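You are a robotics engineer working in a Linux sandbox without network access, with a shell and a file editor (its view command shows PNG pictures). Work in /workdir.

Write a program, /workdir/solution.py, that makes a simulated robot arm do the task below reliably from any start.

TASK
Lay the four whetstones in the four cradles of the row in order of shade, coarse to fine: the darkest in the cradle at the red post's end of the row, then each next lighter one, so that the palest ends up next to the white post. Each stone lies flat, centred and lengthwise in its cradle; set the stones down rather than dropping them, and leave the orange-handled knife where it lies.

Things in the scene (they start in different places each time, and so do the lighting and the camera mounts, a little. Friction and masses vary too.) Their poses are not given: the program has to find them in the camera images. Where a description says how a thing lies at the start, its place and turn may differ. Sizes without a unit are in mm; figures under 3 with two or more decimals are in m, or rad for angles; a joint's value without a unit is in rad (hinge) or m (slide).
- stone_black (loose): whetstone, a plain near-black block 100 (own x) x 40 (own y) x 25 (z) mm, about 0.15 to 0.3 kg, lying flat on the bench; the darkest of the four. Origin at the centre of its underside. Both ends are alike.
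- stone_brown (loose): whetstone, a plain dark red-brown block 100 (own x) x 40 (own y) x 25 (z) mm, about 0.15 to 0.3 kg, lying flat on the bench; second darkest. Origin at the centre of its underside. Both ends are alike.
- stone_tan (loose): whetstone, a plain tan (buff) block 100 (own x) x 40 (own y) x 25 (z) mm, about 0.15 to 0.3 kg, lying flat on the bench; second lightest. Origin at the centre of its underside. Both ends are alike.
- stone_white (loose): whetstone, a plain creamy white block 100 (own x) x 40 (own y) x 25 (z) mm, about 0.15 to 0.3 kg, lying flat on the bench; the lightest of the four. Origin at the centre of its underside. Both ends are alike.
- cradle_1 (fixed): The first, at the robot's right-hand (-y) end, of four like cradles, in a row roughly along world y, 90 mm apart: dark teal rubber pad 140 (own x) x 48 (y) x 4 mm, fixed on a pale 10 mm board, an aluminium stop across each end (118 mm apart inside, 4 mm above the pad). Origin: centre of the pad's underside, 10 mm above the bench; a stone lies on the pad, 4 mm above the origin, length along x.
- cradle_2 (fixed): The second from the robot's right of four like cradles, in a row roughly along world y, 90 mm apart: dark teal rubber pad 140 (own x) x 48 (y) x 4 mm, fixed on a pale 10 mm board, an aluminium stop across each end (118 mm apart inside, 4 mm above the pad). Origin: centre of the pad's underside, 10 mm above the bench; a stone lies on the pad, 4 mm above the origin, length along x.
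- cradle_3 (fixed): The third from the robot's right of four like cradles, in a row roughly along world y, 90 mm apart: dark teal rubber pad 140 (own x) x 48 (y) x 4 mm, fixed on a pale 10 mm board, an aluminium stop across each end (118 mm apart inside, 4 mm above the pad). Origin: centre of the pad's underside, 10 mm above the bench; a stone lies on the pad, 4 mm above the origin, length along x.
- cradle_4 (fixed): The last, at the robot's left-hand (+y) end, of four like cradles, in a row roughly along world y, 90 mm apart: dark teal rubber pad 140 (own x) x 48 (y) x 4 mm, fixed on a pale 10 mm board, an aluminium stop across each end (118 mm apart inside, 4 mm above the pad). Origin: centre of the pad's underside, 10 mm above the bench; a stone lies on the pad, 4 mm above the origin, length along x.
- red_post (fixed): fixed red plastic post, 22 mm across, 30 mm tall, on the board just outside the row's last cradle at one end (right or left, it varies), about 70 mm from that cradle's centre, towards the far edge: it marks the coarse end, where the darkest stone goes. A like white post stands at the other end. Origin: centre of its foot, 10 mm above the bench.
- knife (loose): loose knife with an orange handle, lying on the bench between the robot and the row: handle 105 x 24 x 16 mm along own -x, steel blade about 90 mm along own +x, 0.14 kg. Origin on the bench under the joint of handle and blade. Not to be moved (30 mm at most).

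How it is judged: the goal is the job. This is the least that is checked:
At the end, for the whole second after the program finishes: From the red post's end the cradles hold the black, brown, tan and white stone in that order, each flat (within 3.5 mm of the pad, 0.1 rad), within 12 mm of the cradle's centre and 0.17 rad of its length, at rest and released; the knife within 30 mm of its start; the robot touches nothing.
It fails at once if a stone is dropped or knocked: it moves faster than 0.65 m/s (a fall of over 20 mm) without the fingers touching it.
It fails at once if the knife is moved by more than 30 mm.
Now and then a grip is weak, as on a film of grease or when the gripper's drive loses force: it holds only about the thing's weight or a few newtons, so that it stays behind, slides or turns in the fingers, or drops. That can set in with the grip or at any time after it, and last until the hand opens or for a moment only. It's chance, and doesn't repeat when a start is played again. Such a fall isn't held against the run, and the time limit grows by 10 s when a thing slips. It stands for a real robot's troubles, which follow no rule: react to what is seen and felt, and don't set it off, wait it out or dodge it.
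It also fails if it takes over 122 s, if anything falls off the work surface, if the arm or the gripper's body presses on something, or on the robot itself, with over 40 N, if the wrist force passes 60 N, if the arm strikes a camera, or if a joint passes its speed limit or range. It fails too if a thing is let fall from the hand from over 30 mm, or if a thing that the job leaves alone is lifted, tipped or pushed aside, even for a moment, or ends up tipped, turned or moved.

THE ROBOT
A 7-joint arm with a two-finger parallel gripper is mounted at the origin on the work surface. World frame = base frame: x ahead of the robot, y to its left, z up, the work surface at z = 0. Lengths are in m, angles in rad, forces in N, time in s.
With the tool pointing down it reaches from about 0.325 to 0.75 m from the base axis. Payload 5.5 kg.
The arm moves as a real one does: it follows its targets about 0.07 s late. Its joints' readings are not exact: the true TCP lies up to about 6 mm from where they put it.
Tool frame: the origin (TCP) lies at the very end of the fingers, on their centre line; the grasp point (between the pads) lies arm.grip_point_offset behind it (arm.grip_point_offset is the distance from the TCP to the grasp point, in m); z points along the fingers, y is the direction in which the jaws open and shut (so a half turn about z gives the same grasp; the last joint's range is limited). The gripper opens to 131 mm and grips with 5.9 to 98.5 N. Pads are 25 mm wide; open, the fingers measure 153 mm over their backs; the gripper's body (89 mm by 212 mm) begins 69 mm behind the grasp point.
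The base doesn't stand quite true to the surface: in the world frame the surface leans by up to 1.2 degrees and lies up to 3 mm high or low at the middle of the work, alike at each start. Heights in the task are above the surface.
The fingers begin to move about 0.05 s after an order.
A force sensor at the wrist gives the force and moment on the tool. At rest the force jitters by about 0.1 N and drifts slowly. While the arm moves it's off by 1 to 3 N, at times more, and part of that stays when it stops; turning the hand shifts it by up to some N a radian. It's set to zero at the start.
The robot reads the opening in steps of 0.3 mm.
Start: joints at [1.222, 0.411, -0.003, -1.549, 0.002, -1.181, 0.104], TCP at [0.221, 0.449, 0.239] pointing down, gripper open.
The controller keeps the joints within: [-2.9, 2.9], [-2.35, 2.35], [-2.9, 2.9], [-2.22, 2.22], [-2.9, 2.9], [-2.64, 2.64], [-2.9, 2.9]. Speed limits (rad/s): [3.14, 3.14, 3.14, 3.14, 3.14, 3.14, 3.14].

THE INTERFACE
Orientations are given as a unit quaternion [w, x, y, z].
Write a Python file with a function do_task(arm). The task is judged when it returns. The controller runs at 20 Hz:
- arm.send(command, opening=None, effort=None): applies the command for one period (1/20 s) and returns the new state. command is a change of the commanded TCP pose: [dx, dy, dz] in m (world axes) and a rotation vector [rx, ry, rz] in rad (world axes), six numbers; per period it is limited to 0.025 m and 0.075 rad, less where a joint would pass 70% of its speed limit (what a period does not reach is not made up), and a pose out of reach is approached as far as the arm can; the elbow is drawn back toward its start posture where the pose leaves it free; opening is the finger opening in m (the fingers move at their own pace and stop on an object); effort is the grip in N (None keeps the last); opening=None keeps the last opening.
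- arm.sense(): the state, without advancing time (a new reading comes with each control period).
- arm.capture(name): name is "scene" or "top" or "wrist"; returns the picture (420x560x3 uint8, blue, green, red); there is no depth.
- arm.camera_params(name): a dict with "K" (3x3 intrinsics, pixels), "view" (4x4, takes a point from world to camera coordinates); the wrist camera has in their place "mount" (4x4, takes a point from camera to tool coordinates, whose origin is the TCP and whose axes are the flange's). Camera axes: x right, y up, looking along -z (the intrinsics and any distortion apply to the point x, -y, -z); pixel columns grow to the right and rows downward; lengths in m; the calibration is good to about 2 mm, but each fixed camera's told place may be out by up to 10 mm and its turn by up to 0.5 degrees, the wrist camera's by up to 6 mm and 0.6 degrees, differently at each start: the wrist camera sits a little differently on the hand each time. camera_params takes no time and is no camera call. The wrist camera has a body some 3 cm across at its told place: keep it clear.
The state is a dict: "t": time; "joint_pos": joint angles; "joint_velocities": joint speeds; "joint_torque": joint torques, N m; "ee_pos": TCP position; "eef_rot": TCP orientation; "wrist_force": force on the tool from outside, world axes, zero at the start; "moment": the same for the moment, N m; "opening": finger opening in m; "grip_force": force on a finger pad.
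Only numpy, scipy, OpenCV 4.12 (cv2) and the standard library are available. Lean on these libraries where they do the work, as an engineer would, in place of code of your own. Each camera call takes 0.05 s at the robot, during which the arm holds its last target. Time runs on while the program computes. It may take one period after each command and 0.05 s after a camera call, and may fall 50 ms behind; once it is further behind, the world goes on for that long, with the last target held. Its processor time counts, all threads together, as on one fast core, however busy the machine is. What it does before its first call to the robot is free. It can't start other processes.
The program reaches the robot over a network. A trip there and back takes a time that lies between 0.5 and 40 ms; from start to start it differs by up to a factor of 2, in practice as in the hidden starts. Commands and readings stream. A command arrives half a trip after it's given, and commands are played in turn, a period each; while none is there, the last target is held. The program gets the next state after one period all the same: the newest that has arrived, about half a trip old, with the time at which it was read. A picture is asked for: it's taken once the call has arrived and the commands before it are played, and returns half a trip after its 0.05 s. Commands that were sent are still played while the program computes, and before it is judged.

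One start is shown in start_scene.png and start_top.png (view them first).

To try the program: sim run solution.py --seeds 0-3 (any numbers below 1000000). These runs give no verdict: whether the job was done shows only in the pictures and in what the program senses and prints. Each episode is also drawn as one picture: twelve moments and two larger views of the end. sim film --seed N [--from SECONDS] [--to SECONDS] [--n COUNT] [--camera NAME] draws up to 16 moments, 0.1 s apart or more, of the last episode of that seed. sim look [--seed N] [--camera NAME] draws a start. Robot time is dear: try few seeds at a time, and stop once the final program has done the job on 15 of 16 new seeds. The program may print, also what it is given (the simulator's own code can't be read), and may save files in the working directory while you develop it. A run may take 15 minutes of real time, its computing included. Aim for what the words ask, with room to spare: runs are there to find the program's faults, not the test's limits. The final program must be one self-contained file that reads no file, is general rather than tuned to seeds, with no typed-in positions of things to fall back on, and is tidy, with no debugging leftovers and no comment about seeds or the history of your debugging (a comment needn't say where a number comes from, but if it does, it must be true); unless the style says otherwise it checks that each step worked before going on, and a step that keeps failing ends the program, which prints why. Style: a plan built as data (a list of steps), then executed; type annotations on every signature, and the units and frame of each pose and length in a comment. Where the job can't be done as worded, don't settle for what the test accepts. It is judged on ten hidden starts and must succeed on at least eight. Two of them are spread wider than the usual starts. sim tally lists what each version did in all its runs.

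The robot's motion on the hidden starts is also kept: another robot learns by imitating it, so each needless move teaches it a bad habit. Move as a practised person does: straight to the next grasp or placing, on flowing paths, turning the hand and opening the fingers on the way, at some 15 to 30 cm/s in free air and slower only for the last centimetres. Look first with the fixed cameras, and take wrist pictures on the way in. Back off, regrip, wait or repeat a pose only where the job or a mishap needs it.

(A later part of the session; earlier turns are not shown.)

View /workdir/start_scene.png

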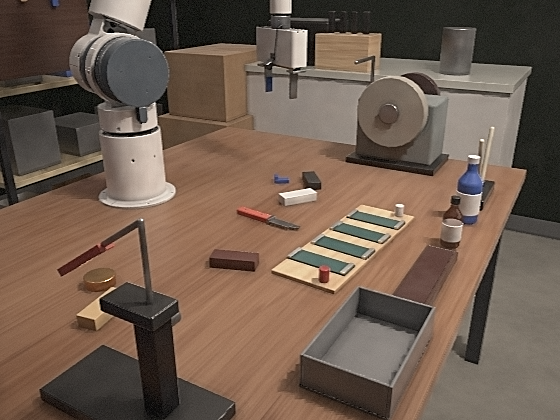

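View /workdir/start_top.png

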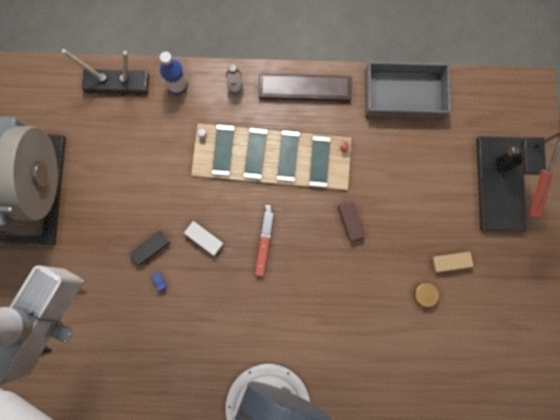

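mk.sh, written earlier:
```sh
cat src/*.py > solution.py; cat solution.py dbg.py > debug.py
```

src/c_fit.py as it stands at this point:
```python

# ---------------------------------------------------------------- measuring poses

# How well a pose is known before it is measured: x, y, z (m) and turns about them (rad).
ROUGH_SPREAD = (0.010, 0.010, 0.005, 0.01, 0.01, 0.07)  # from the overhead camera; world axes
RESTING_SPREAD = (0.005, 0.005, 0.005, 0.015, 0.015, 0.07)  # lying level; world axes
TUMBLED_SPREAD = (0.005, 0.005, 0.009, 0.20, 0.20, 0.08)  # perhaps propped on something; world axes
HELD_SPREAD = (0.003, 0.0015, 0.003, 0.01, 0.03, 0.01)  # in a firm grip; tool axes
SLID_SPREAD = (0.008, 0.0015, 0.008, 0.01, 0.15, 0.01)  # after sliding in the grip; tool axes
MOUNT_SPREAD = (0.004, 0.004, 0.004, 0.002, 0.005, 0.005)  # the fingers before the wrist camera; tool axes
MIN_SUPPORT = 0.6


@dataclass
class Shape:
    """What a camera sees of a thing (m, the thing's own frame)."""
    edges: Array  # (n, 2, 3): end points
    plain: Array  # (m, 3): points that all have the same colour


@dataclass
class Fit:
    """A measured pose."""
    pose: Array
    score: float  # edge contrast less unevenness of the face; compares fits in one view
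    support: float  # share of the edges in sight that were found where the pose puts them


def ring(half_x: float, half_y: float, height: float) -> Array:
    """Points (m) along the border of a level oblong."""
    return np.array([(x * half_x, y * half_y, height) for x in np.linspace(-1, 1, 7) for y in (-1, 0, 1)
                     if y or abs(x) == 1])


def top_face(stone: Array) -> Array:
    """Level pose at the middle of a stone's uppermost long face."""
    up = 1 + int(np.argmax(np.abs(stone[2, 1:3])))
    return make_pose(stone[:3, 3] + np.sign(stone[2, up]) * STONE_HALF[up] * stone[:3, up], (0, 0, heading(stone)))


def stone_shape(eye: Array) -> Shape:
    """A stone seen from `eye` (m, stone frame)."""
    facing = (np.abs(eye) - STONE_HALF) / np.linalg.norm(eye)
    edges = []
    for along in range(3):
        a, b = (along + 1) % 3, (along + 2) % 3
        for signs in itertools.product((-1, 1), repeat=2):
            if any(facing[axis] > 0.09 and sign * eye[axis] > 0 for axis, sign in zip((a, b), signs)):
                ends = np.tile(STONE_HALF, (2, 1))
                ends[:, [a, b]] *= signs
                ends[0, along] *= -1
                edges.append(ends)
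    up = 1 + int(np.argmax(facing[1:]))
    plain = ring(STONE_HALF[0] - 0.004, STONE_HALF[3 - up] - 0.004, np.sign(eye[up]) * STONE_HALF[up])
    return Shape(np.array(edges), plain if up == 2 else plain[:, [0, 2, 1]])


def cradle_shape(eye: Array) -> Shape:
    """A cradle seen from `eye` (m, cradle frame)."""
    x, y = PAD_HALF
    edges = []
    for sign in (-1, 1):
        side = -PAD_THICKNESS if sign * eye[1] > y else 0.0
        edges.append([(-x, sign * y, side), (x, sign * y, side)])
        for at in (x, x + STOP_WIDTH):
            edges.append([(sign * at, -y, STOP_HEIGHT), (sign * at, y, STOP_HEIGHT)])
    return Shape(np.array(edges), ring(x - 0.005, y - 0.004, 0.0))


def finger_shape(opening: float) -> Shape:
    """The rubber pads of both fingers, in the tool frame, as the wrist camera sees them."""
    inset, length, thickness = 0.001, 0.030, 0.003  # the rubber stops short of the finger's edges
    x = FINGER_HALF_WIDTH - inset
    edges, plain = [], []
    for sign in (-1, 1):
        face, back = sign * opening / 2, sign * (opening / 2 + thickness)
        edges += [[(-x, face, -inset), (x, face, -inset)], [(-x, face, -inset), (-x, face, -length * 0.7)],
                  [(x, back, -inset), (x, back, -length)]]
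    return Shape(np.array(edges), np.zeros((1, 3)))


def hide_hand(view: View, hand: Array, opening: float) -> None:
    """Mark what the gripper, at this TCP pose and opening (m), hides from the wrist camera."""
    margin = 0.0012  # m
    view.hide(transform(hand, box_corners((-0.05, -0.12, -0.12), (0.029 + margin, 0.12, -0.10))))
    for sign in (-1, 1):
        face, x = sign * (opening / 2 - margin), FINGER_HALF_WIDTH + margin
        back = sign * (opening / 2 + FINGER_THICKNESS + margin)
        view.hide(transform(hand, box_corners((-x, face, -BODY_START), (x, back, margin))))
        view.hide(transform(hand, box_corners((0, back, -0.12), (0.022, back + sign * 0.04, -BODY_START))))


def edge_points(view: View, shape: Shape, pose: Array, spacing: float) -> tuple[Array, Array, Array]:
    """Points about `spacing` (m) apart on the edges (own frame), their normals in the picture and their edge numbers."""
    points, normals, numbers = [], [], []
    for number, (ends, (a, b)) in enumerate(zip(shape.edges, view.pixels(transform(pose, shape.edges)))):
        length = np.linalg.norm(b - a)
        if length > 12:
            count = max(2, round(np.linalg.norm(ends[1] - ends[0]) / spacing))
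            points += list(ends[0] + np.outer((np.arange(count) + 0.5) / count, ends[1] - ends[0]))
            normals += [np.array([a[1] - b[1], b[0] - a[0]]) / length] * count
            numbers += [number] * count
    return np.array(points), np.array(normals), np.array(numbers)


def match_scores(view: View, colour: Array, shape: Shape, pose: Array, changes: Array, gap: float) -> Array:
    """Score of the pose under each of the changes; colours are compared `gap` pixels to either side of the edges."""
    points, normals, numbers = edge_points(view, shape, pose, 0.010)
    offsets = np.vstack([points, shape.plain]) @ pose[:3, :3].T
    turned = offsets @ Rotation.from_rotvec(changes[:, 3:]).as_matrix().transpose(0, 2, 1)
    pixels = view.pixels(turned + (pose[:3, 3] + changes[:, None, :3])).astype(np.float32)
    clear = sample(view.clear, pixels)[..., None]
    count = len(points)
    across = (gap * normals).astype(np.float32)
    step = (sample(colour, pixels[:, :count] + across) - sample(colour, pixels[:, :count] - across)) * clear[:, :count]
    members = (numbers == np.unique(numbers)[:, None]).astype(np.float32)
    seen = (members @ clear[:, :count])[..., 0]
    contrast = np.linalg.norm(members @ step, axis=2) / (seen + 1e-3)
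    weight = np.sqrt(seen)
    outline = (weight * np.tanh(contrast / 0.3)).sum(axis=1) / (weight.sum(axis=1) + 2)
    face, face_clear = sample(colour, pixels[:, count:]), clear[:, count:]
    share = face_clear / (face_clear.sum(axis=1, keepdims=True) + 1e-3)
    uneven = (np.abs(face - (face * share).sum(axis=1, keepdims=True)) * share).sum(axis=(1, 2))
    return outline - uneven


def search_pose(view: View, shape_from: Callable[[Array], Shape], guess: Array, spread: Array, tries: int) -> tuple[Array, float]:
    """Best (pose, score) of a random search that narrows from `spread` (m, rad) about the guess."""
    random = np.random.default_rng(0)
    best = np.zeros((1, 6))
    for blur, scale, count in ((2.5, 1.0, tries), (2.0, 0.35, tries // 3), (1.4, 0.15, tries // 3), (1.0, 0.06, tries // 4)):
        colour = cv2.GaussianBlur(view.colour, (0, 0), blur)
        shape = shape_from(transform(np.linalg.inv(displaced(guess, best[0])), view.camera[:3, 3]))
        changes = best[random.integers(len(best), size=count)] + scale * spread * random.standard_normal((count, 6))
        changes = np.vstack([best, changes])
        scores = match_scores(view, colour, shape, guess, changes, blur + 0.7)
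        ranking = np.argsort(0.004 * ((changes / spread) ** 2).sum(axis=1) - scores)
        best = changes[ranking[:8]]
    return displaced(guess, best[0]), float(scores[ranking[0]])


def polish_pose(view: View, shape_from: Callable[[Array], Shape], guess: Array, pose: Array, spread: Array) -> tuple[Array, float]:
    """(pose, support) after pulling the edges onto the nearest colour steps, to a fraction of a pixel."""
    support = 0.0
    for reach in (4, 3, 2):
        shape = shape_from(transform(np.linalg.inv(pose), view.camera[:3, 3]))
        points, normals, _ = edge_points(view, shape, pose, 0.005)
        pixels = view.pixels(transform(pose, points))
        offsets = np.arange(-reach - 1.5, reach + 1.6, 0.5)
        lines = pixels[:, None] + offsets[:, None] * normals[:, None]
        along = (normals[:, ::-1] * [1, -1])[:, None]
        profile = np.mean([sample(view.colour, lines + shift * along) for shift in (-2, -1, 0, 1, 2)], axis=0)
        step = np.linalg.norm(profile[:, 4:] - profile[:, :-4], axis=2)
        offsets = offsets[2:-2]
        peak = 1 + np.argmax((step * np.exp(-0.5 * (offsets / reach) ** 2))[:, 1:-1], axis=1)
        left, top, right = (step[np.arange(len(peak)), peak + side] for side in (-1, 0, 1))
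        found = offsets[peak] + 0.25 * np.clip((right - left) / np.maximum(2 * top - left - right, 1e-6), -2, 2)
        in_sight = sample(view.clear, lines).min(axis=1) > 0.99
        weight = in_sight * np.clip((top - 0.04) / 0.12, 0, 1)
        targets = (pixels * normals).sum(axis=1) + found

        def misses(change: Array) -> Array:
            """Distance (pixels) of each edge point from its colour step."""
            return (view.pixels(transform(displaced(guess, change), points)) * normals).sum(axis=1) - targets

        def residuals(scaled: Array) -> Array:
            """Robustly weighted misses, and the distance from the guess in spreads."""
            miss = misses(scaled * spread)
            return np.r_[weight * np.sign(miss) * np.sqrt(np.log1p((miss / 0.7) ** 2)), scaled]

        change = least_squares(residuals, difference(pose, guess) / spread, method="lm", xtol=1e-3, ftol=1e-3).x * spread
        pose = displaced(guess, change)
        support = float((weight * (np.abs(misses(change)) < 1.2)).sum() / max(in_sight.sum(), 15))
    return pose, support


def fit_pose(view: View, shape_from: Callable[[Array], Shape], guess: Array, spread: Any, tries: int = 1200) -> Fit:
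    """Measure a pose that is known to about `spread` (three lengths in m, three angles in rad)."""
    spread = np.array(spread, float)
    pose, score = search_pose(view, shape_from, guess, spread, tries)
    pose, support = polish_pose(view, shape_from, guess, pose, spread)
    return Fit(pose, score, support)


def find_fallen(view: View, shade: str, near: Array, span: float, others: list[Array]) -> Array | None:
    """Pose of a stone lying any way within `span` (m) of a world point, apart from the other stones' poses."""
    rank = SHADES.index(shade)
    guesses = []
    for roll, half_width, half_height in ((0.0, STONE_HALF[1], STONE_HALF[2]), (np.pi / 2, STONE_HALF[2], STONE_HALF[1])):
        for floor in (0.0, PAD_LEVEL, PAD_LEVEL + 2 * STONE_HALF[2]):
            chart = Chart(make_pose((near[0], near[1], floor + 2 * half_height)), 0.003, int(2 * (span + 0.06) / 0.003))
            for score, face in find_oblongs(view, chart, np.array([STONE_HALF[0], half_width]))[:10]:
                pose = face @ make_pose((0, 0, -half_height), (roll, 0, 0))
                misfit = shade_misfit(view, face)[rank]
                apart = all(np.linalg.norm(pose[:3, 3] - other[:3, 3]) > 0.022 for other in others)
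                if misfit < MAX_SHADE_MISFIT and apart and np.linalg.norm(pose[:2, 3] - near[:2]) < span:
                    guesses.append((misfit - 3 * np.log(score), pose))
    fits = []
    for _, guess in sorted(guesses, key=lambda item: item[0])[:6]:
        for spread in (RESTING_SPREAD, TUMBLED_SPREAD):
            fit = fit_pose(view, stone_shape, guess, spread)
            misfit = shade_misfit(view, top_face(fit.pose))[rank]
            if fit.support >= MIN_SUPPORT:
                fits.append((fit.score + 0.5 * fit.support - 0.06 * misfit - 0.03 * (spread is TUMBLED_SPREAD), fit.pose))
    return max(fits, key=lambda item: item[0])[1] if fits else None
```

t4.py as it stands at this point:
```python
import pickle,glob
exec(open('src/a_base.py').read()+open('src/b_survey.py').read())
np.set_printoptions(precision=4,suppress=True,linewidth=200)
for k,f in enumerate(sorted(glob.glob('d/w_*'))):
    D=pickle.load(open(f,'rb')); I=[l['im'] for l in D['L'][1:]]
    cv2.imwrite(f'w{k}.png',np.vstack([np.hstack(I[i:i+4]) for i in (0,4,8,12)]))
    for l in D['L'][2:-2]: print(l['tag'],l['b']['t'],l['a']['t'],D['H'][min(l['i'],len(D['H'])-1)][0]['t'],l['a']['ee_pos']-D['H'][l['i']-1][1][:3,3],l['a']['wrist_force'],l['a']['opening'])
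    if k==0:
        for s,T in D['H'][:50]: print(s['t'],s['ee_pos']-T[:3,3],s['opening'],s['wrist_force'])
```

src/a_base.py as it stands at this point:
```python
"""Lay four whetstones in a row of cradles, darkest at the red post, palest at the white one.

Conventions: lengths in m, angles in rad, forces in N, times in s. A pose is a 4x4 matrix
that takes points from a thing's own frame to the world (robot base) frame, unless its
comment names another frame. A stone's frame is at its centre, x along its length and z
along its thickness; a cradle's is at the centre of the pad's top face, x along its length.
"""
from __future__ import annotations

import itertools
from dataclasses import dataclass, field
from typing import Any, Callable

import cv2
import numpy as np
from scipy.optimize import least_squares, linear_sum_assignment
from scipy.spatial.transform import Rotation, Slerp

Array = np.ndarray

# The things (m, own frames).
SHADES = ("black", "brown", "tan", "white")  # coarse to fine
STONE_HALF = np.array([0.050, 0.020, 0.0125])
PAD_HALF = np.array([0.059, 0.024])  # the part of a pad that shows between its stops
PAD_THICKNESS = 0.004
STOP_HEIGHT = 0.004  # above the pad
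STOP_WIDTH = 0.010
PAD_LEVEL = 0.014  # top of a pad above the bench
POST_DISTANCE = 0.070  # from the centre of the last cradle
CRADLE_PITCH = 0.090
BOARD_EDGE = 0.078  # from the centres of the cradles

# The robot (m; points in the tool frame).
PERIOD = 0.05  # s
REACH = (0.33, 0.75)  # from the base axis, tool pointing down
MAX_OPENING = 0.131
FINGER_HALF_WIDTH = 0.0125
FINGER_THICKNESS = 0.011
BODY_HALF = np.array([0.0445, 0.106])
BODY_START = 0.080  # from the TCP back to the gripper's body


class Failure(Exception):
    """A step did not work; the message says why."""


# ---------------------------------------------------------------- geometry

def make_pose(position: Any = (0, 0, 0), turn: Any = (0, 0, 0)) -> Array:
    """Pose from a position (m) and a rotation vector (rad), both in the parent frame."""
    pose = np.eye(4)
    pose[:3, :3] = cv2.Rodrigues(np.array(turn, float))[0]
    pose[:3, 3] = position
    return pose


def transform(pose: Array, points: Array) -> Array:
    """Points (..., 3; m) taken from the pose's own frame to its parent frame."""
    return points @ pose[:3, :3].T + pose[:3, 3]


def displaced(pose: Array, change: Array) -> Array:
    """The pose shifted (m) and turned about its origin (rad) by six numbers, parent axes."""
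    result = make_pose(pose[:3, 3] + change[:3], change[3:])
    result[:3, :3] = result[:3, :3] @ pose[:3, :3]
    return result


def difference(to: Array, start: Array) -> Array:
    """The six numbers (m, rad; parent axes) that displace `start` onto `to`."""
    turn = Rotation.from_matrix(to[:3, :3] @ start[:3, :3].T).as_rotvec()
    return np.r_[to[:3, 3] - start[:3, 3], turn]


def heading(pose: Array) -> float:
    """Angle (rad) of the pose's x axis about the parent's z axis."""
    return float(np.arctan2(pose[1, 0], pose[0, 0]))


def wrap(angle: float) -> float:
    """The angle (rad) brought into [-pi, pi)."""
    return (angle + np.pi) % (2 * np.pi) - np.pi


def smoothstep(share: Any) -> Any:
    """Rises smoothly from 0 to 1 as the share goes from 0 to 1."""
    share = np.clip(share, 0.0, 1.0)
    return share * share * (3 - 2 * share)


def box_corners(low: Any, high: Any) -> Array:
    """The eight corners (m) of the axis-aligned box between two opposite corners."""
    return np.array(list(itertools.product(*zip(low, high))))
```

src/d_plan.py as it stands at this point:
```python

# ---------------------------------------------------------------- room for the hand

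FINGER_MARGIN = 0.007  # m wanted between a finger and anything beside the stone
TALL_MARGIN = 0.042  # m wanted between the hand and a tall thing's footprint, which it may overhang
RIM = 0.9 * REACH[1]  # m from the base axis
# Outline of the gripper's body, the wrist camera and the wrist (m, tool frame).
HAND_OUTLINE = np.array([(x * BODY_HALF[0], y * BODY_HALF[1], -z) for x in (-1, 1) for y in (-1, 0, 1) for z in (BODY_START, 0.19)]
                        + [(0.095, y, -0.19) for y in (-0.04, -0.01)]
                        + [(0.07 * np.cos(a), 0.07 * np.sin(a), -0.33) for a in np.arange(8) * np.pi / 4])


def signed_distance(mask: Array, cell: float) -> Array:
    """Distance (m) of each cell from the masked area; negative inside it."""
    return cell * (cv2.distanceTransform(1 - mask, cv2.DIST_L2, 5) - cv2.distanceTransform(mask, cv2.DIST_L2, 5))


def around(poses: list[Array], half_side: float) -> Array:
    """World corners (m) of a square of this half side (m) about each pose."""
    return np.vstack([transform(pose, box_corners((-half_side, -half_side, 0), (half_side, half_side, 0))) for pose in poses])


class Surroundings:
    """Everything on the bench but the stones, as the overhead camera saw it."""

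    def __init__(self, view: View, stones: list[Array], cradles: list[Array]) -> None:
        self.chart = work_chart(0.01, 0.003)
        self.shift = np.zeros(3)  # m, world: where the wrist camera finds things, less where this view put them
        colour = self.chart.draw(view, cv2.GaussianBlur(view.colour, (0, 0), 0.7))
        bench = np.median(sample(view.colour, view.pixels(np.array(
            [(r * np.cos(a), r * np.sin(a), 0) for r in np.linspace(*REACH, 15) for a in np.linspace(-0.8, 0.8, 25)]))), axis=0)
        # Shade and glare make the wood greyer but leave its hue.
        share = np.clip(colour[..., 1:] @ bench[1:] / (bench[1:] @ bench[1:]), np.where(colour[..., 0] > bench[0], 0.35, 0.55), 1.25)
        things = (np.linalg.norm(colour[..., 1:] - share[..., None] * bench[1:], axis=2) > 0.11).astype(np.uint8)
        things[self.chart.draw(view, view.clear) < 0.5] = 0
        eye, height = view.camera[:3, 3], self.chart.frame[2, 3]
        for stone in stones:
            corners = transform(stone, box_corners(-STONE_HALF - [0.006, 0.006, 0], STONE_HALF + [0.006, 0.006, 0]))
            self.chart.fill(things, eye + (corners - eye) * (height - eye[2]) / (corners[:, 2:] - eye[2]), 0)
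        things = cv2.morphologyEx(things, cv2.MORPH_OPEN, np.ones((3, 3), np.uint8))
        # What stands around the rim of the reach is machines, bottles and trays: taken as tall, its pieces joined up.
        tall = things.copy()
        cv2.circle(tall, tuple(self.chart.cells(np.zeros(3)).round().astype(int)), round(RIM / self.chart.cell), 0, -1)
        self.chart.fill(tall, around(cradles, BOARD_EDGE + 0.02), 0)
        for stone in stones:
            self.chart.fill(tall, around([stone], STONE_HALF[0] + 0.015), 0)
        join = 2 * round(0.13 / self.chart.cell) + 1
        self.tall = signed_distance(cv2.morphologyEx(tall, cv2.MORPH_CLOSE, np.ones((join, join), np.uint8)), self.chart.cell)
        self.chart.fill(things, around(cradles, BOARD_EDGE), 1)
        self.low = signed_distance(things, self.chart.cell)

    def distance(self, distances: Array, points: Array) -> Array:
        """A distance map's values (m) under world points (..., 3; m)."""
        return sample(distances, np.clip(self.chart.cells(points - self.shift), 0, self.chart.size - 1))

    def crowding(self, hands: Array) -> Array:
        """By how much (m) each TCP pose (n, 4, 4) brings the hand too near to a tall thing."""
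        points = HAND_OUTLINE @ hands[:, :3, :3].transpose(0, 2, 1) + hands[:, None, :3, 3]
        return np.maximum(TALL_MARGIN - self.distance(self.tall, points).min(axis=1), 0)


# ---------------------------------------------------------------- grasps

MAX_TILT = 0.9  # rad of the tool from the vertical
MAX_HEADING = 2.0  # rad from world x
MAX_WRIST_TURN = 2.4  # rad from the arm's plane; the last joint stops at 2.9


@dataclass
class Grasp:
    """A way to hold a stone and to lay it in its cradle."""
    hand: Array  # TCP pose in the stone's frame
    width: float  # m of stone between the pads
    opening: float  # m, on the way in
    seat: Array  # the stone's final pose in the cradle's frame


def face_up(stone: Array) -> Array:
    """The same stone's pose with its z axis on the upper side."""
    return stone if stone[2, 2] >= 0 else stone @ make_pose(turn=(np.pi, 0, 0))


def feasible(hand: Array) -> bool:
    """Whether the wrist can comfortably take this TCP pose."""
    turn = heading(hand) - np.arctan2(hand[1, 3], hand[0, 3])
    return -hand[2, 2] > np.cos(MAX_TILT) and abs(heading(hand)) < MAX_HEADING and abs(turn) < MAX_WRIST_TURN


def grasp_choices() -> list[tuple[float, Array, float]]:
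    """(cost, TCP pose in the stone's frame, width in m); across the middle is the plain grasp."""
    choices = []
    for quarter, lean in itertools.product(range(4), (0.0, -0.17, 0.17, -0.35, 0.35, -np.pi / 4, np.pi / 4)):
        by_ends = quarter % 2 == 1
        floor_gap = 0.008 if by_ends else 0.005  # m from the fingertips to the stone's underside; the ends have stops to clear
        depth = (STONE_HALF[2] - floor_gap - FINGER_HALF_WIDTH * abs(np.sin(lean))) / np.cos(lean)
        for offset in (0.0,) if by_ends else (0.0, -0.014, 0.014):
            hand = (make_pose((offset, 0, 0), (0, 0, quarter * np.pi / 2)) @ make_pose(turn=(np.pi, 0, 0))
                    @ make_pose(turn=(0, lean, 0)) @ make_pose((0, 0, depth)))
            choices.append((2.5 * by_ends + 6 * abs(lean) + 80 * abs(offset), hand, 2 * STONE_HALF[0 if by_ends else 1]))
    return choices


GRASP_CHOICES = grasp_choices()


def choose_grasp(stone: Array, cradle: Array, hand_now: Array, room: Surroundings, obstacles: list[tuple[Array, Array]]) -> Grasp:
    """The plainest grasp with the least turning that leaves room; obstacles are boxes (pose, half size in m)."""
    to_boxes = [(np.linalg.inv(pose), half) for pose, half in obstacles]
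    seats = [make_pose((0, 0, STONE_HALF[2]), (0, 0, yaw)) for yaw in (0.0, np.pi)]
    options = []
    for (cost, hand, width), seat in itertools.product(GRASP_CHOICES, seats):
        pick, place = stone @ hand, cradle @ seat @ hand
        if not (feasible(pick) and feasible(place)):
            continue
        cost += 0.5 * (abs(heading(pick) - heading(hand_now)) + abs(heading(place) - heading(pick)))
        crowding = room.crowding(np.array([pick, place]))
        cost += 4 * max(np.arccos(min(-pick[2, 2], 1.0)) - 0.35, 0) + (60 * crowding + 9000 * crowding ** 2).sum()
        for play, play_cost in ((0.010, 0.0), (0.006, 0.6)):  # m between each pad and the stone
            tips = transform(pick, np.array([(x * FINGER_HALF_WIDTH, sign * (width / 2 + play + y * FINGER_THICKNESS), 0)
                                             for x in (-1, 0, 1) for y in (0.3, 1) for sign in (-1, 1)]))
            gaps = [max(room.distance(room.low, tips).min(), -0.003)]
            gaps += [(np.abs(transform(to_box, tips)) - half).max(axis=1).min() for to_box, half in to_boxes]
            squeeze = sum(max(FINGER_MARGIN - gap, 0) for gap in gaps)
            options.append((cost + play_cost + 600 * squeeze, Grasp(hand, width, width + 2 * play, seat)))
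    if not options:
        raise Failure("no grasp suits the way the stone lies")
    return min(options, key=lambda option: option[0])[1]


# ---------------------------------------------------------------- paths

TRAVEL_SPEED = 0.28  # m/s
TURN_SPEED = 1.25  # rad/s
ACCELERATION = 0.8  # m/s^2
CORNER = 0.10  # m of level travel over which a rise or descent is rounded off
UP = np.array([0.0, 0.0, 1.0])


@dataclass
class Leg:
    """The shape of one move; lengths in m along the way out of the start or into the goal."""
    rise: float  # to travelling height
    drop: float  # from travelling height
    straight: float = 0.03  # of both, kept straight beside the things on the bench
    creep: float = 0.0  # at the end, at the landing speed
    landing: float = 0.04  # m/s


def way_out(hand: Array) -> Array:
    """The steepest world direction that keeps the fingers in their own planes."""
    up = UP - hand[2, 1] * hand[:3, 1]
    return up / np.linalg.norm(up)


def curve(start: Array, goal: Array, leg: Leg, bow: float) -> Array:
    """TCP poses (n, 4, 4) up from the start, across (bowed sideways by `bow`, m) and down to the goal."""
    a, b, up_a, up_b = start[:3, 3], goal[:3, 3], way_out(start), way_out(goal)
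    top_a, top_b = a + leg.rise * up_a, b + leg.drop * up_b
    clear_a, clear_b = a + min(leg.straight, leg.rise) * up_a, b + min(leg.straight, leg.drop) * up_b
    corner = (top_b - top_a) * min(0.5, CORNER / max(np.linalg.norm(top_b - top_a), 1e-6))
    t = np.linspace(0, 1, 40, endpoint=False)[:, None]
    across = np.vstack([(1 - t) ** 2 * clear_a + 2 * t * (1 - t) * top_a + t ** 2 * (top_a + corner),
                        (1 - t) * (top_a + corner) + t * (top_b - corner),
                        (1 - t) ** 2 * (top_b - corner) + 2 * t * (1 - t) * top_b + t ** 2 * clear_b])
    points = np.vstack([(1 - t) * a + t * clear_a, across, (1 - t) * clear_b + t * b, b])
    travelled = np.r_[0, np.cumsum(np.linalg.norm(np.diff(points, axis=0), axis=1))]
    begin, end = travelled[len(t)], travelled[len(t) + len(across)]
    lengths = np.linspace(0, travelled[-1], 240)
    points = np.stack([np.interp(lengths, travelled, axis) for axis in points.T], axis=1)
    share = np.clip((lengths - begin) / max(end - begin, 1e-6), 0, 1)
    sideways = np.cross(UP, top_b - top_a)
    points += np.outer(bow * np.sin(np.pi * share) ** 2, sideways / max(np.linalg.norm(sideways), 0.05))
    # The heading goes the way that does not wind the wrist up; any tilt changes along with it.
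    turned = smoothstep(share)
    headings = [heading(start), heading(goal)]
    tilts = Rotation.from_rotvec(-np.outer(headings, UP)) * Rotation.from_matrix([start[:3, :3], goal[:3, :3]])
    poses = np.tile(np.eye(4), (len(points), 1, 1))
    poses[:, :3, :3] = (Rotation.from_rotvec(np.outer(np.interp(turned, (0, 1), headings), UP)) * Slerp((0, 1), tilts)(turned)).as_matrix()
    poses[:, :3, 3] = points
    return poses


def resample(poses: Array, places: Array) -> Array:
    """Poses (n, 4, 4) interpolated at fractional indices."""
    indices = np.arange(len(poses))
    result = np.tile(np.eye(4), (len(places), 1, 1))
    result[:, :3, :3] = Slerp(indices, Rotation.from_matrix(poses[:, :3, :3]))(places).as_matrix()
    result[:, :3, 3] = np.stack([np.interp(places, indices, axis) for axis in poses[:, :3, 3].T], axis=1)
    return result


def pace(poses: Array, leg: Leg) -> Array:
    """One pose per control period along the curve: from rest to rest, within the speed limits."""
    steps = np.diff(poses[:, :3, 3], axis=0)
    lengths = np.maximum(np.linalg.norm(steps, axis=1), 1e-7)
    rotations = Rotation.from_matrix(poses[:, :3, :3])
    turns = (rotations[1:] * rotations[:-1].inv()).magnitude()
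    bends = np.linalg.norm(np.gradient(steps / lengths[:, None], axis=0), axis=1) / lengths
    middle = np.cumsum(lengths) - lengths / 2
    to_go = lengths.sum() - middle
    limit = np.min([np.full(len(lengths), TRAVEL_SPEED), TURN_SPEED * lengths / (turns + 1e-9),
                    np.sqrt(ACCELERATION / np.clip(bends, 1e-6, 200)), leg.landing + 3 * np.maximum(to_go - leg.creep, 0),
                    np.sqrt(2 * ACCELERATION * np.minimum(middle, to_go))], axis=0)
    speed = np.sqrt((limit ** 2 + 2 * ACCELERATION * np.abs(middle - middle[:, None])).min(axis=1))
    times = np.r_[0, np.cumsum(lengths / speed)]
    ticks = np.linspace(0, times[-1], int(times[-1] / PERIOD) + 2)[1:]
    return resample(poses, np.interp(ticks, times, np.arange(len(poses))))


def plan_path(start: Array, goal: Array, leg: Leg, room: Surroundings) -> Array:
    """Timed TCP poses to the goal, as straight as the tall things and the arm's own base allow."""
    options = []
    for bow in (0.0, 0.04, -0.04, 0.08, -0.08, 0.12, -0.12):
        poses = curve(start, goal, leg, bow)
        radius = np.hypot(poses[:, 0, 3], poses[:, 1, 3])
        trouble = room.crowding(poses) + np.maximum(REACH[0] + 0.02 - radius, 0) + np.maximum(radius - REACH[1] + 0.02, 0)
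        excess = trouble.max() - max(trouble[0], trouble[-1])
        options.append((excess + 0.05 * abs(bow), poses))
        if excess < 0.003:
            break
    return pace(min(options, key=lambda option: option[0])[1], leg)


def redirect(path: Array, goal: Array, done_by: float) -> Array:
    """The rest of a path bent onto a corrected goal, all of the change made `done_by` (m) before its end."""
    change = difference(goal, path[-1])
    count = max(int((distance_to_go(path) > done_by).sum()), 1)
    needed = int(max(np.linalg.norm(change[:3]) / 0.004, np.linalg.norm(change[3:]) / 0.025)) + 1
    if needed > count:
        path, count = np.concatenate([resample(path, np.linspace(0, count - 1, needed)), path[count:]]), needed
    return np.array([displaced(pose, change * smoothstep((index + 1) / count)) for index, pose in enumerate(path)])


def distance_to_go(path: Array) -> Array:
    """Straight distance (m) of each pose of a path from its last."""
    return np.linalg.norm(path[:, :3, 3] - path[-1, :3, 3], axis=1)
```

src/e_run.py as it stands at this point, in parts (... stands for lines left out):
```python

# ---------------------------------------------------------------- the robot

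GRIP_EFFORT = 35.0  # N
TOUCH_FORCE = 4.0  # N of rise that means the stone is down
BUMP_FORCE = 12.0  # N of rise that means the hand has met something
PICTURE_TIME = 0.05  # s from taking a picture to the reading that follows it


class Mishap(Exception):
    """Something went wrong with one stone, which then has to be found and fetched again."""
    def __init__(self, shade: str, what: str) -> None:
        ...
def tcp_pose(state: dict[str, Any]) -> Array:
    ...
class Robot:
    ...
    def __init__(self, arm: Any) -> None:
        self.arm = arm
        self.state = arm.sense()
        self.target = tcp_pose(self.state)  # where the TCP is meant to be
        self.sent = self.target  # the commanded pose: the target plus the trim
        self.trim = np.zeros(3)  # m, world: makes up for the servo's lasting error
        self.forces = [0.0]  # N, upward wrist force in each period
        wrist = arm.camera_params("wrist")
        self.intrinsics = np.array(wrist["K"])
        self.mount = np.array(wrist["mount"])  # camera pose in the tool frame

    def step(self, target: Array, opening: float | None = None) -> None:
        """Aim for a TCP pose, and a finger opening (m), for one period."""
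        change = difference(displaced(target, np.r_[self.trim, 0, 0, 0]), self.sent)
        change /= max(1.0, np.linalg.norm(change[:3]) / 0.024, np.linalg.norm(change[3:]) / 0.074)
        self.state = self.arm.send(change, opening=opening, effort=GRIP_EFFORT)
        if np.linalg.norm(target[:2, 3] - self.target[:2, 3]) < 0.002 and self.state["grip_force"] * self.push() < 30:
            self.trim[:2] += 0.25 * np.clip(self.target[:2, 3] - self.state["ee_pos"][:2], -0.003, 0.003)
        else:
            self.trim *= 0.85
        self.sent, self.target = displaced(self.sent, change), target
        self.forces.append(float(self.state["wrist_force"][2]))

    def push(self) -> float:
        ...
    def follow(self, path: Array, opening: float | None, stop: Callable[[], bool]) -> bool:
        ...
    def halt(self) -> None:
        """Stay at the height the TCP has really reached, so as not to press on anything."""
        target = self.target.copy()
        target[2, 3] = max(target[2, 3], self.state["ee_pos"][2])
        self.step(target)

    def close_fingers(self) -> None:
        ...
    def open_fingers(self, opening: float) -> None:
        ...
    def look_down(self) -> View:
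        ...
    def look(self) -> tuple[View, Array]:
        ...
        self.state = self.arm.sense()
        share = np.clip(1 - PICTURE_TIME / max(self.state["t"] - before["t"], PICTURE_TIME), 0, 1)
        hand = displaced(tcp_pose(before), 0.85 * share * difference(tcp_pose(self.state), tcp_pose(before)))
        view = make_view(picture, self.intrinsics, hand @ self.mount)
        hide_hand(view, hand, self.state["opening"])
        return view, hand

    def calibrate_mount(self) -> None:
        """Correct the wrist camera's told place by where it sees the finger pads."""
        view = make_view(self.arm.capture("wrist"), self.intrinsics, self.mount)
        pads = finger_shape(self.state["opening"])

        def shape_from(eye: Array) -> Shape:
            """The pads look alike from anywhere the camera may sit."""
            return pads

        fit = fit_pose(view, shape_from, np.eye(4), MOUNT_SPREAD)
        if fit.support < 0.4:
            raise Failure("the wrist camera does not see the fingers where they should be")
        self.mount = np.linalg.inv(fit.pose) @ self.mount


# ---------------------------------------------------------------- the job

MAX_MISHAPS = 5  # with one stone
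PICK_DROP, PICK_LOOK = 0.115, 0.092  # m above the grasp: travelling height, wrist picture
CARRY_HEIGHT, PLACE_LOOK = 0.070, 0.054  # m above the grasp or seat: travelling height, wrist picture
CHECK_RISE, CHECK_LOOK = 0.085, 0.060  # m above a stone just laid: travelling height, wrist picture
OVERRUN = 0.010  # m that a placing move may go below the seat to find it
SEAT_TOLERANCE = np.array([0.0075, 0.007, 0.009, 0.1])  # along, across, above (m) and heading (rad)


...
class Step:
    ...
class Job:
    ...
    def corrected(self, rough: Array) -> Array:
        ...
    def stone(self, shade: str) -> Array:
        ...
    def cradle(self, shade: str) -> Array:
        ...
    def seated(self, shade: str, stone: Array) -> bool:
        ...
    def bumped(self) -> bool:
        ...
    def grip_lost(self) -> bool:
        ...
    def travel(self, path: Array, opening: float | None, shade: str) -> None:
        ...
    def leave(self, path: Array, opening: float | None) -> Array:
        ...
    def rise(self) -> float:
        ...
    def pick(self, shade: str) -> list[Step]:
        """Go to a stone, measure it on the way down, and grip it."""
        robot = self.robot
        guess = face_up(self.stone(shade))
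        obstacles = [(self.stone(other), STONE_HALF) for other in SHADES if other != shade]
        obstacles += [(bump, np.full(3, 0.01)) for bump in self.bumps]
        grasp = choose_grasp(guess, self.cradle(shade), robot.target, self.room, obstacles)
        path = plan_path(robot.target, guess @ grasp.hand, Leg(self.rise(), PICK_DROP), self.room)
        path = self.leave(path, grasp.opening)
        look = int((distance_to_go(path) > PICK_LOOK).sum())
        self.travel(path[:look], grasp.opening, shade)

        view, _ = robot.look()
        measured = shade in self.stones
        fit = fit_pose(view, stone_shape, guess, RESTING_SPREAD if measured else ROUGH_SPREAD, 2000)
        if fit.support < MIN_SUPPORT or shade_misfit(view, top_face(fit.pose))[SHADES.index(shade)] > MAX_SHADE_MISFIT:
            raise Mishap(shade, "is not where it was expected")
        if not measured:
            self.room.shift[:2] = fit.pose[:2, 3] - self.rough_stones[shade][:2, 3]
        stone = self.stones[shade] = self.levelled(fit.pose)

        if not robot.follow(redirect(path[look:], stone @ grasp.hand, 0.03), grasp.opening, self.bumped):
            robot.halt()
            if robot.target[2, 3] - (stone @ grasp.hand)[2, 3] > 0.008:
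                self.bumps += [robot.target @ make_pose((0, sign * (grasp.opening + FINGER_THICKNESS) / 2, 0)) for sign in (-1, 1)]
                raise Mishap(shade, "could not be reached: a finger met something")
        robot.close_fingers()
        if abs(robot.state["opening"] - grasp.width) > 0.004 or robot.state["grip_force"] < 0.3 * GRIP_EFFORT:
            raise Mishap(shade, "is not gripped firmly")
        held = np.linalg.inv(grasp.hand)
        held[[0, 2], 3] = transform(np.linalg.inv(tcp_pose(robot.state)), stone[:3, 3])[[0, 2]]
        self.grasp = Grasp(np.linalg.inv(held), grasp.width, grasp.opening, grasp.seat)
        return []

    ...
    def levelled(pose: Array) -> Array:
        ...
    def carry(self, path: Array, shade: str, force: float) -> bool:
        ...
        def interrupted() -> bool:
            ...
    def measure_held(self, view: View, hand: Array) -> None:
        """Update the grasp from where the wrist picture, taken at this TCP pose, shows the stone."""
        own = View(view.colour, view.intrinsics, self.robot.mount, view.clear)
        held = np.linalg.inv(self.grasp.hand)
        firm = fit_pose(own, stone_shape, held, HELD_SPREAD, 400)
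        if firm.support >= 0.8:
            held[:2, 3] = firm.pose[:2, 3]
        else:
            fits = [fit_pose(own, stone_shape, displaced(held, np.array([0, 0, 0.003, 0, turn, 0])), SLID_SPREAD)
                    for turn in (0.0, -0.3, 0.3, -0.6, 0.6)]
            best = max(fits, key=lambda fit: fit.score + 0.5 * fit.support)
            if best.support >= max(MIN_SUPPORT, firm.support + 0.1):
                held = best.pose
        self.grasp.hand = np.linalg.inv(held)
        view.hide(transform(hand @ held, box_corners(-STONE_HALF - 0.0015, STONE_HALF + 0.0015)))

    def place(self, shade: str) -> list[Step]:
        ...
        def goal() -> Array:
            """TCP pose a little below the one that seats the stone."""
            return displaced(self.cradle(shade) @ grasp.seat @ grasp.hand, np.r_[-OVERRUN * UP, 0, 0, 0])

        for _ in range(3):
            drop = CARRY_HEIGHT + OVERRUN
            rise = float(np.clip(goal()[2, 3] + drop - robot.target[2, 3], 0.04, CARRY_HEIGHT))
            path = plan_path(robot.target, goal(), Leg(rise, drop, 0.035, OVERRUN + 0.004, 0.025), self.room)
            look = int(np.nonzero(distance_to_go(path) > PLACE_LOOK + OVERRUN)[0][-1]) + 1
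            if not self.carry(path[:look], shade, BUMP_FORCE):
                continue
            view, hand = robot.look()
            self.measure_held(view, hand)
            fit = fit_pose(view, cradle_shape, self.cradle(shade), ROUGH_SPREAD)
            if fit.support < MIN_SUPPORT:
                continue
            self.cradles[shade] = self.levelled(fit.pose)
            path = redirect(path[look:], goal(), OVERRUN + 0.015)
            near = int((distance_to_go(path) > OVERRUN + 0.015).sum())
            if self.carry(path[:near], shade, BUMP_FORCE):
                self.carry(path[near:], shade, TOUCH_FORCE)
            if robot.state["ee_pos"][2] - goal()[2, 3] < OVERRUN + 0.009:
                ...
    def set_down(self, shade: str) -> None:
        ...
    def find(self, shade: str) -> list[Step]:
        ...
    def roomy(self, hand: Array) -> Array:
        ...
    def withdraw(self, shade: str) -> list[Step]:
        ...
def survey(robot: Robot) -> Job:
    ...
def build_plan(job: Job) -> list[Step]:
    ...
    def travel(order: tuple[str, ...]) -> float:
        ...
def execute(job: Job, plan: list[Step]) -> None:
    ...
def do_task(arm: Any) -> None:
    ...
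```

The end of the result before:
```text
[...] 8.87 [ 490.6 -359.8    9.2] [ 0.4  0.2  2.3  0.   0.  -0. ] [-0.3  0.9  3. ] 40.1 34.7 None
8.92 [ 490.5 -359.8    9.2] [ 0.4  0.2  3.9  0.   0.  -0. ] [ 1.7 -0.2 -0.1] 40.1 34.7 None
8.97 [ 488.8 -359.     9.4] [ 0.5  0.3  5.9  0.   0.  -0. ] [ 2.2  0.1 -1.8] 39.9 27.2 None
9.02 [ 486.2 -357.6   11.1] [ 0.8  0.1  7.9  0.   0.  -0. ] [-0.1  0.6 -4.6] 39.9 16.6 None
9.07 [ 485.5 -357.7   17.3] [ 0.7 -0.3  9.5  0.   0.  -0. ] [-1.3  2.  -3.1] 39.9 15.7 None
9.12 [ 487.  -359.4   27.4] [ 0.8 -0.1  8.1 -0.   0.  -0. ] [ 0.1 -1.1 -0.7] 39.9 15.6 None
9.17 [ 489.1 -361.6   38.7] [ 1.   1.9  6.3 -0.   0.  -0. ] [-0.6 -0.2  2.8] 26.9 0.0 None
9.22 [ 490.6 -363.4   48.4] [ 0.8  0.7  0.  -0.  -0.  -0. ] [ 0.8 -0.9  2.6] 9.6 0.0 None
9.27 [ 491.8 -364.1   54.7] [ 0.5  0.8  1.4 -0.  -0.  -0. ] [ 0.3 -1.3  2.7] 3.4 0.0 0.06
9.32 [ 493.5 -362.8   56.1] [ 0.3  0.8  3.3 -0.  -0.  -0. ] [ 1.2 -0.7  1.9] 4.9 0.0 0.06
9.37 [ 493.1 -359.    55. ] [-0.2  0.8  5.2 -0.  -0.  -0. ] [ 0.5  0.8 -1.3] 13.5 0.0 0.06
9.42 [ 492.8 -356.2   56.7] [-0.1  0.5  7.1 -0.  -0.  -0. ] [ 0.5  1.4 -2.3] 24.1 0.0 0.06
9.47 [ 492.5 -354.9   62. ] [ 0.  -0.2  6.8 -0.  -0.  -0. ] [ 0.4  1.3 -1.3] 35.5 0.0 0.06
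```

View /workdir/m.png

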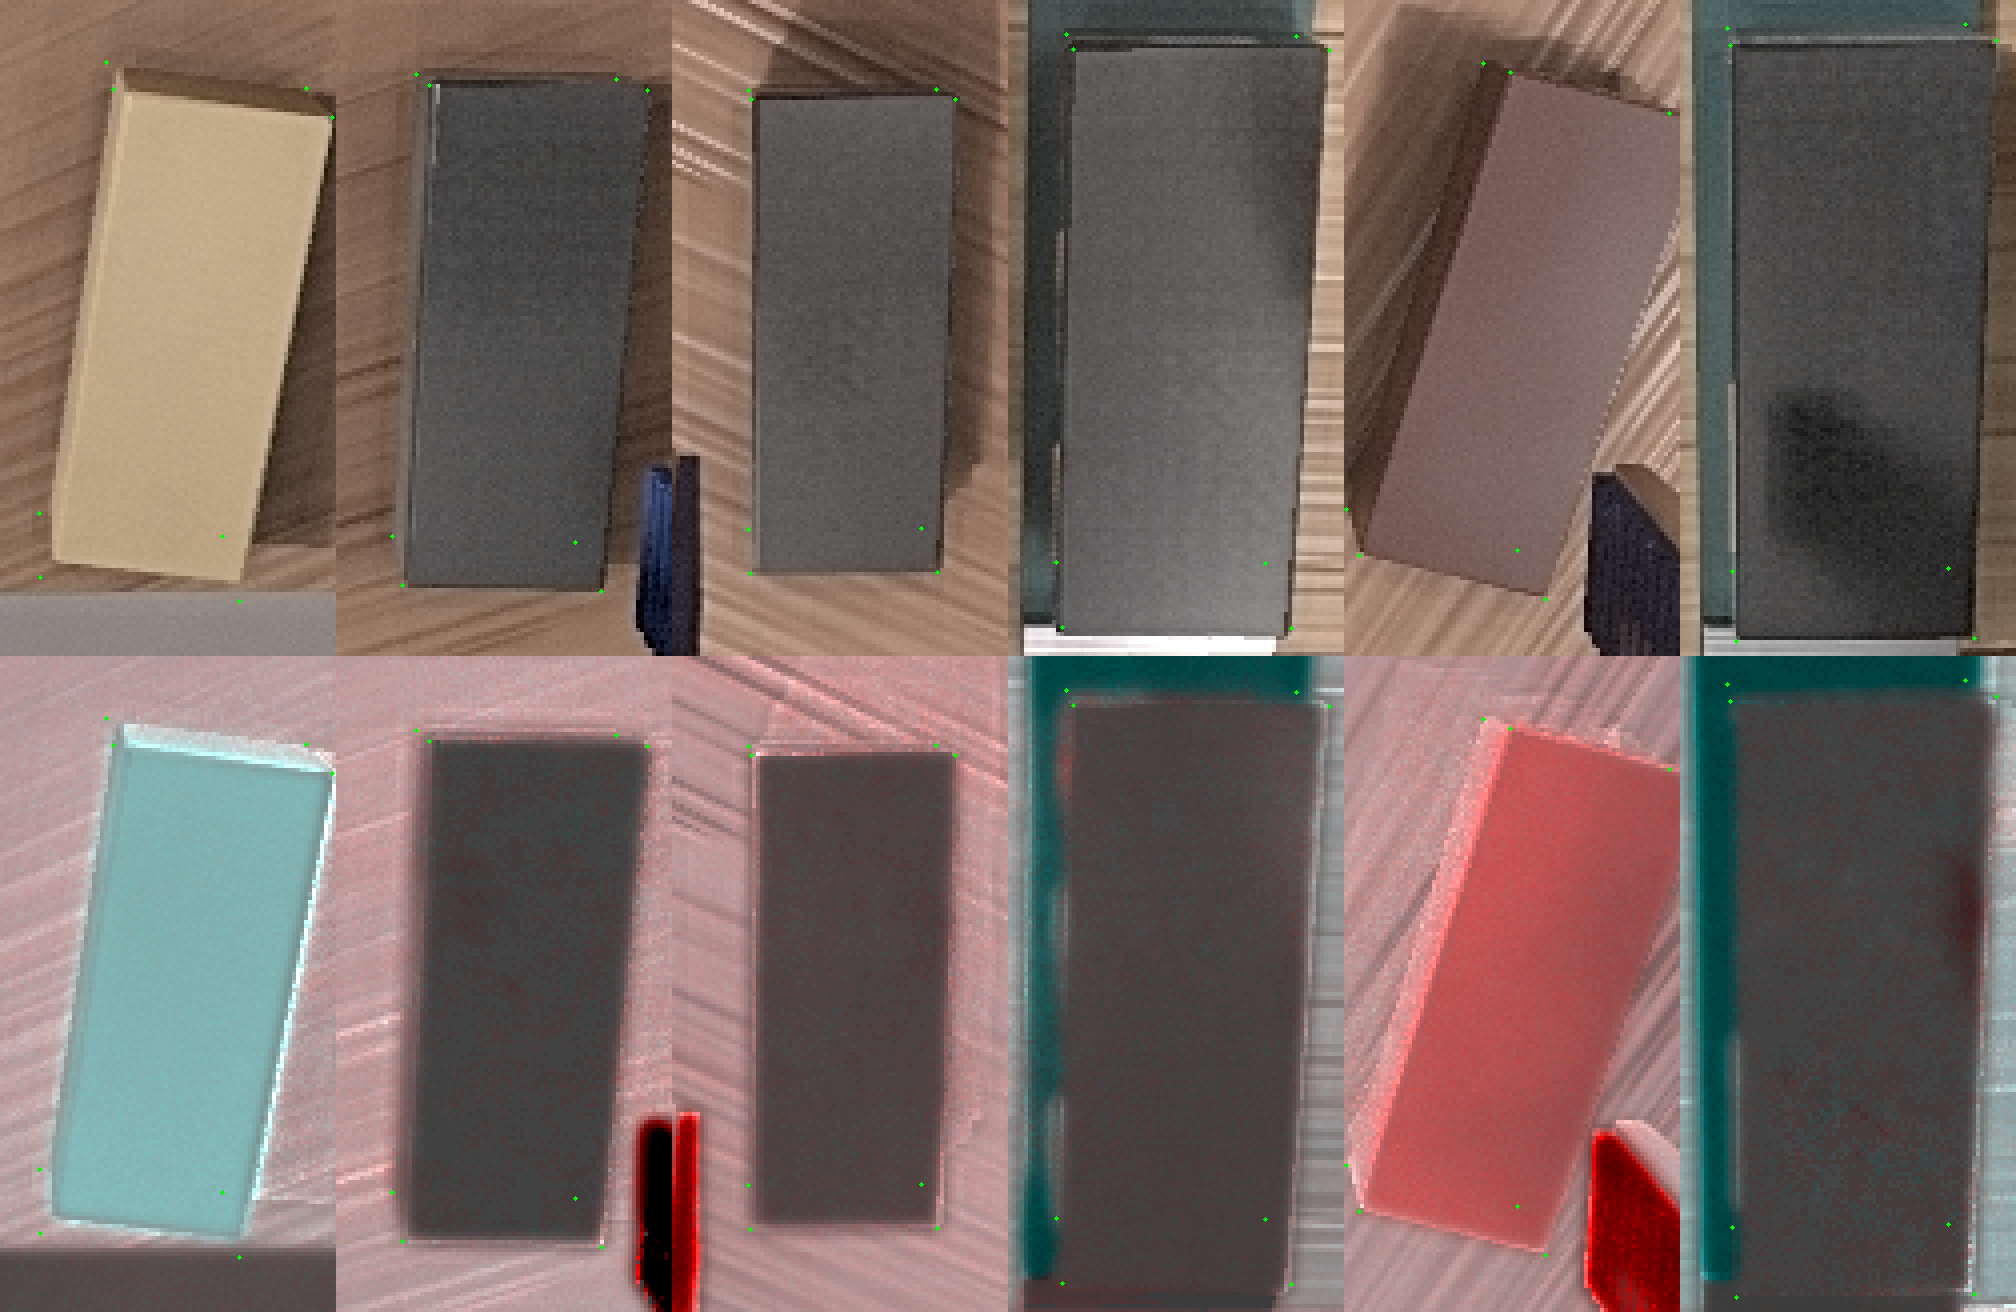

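```bash
cd /workdir; python3 - <<'E'
def rep(f,*pairs):
    s=open(f).read()
    for a,b in pairs:
        assert a in s,(f,a)
        s=s.replace(a,b)
    open(f,'w').write(s)
rep('src/c_fit.py',
("ROUGH_SPREAD = (0.010, 0.010, 0.005,","ROUGH_SPREAD = (0.010, 0.010, 0.004,"),
("0.004 * ((changes","0.006 * ((changes"),
("in_sight = sample(view.clear, lines).min(axis=1) > 0.99","in_sight = sample(view.clear, lines[:, 3:-3]).min(axis=1) > 0.5"),
("np.r_[weight * np.sign(miss)","np.r_[0.5 * weight * np.sign(miss)"),
("box_corners((-0.05, -0.12, -0.12), (0.029 + margin, 0.12, -0.10))","box_corners((-0.05, -0.12, -0.12), BODY_RIM + [margin, 0.12, 0])"),
)
rep('src/a_base.py',("BODY_START = 0.080  # from the TCP back to the gripper's body\n","BODY_START = 0.080  # from the TCP back to the gripper's body\nBODY_RIM = np.array([0.029, 0.0, -0.10])  # the edge of the body that bounds the wrist camera's view\n"))
rep('src/d_plan.py',
("floor_gap = 0.008 if by_ends else 0.005","floor_gap = 0.009 if by_ends else 0.0065"),
("    landing: float = 0.04  # m/s\n","    landing: float = 0.04  # m/s\n    look: float = 0.0  # before the goal: where the hand eases off for a wrist picture\n"),
("leg.landing + 3 * np.maximum(to_go - leg.creep, 0),","leg.landing + 4 * np.maximum(to_go - leg.creep, 0),\n                    np.where(to_go < leg.look, LOOK_SPEED, TRAVEL_SPEED),"),
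("TURN_SPEED = 1.25","LOOK_SPEED = 0.16  # m/s\nTURN_SPEED = 1.25"),
("limit = np.min([np.full(len(lengths), TRAVEL_SPEED), TURN_SPEED","limit = np.min([TURN_SPEED"),
("    straight: float = 0.03  # of both, kept straight beside the things on the bench\n","    straight: float = 0.045  # of the drop, kept straight\n"),
("min(leg.straight, leg.rise)","min(STRAIGHT_RISE, leg.rise)"),
("UP = np","STRAIGHT_RISE = 0.028  # m that the hand goes straight up before it starts across\nUP = np"),
)
rep('src/e_run.py',
("        self.sent = self.target  # the commanded pose: the target plus the trim\n        self.trim = np.zeros(3)  # m, world: makes up for the servo's lasting error\n",""),
("# where the TCP is meant to be","# the commanded TCP pose"),
("difference(displaced(target, np.r_[self.trim, 0, 0, 0]), self.sent)","difference(target, self.target)"),
('''        if np.linalg.norm(target[:2, 3] - self.target[:2, 3]) < 0.002 and self.state["grip_force"] * self.push() < 30:
            self.trim[:2] += 0.25 * np.clip(self.target[:2, 3] - self.state["ee_pos"][:2], -0.003, 0.003)
        else:
            self.trim *= 0.85
        self.sent, self.target = displaced(self.sent, change), target
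''',"        self.target = displaced(self.target, change)\n"),
('''"""Stay at the height the TCP has really reached, so as not to press on anything."""''','''"""Stay just above the height the TCP has really reached, so as not to press on anything."""'''),
('self.state["ee_pos"][2])\n        self.step(target)','self.state["ee_pos"][2] + 0.001)\n        self.step(target)'),
("TOUCH_FORCE = 4.0","TOUCH_FORCE = 3.5"),
("PICK_DROP, PICK_LOOK = 0.115, 0.092  # m above the grasp: travelling height, wrist picture","PICK_DROP, PICK_LOOK = 0.125, (0.085, 0.125)  # m from the grasp: travelling height, stretch for the wrist picture"),
("Leg(self.rise(), PICK_DROP), self.room)","Leg(self.rise(), PICK_DROP, look=PICK_LOOK[1]), self.room)"),
("        look = int((distance_to_go(path) > PICK_LOOK).sum())\n","        look = robot.best_moment(path, guess, *PICK_LOOK)\n"),
('''    def calibrate_mount(''','''    def best_moment(self, path: Array, stone: Array, nearest: float, farthest: float) -> int:
        """How many poses of a path to play before a wrist picture that shows both ends of the stone.

        The picture is taken between `farthest` and `nearest` (m) from the path's end, as late as will do.
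        """
        corners = transform(stone, box_corners(-STONE_HALF, STONE_HALF))
        sight = BODY_RIM - self.mount[:3, 3]
        normal = np.array([sight[2], 0, -sight[0]]) / np.hypot(sight[0], sight[2])
        to_go = distance_to_go(path)
        counts = range(int((to_go > farthest).sum()), int((to_go > nearest).sum()) + 1)
        margins = [((transform(np.linalg.inv(path[max(count - 2, 0)]), corners) - BODY_RIM) @ normal).min() for count in counts]
        return max(zip(np.minimum(margins, 0.025), counts))[1]

    def calibrate_mount('''),
("Leg(rise, drop, 0.035, OVERRUN + 0.004, 0.025)","Leg(rise, drop, 0.035, OVERRUN + 0.003, 0.018, drop)"),
("""            self.measure_held(view, hand)
""","""            self.measure_held(view, hand)
            if not self.carry(path[look:look + 1], shade, BUMP_FORCE):
                continue
"""),
("redirect(path[look:], goal()","redirect(path[look + 1:], goal()"),
("held[:2, 3] = firm.pose[:2, 3]","held[:3, 3] = firm.pose[:3, 3]"),
("< OVERRUN + 0.009","< OVERRUN + 0.012"),
)
E
sh mk.sh; sim run debug.py --seeds 104,106,118,107 2>&1 | tee out.txt
```

```text
seed 104: ran (38.43 s, 1.85 s of it while the program computed)
  peaks (forces smoothed over 0.04 s; joint_speed as a share of its limit): {'wrist_N': 24.77, 'joint_speed': 0.45}
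  printed:
    log 3946483
    25.0 s: the black stone does not lie right in its cradle
    27.9 s: the black stone is not gripped firmly
    31.0 s: the black stone is not gripped firmly
    34.0 s: the black stone is not gripped firmly
    37.1 s: the black stone is not gripped firmly
    Stopped: 5 tries have failed; last, the black stone is not gripped firmly.
seed 106: ran (33.68 s, 1.91 s of it while the program computed)
  peaks (forces smoothed over 0.04 s; joint_speed as a share of its limit): {'wrist_N': 21.39, 'joint_speed': 0.47}
  printed:
    log 3946368
    20.3 s: the black stone does not lie right in its cradle
    23.1 s: the black stone is not gripped firmly
    26.2 s: the black stone is not gripped firmly
    29.3 s: the black stone is not gripped firmly
    32.4 s: the black stone is not gripped firmly
    Stopped: 5 tries have failed; last, the black stone is not gripped firmly.
seed 118: ran (26.52 s, 0.33 s of it while the program computed)
  peaks (forces smoothed over 0.04 s; joint_speed as a share of its limit): {'wrist_N': 47.9, 'joint_speed': 0.49}
  printed:
    log 3946364
    All four stones were seen to lie in their cradles.
seed 107: ran (26.62 s, 0.32 s of it while the program computed)
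  peaks (forces smoothed over 0.04 s; joint_speed as a share of its limit): {'wrist_N': 23.51, 'joint_speed': 0.51}
  printed:
    log 3946367
    All four stones were seen to lie in their cradles.
seed 104 drawn, picture: /workdir/pics/film_18_104.png
seed 106 drawn, picture: /workdir/pics/film_18_106.png
seed 107 drawn, picture: /workdir/pics/film_18_107.png
seed 118 drawn, picture: /workdir/pics/film_18_118.png
4 run
```

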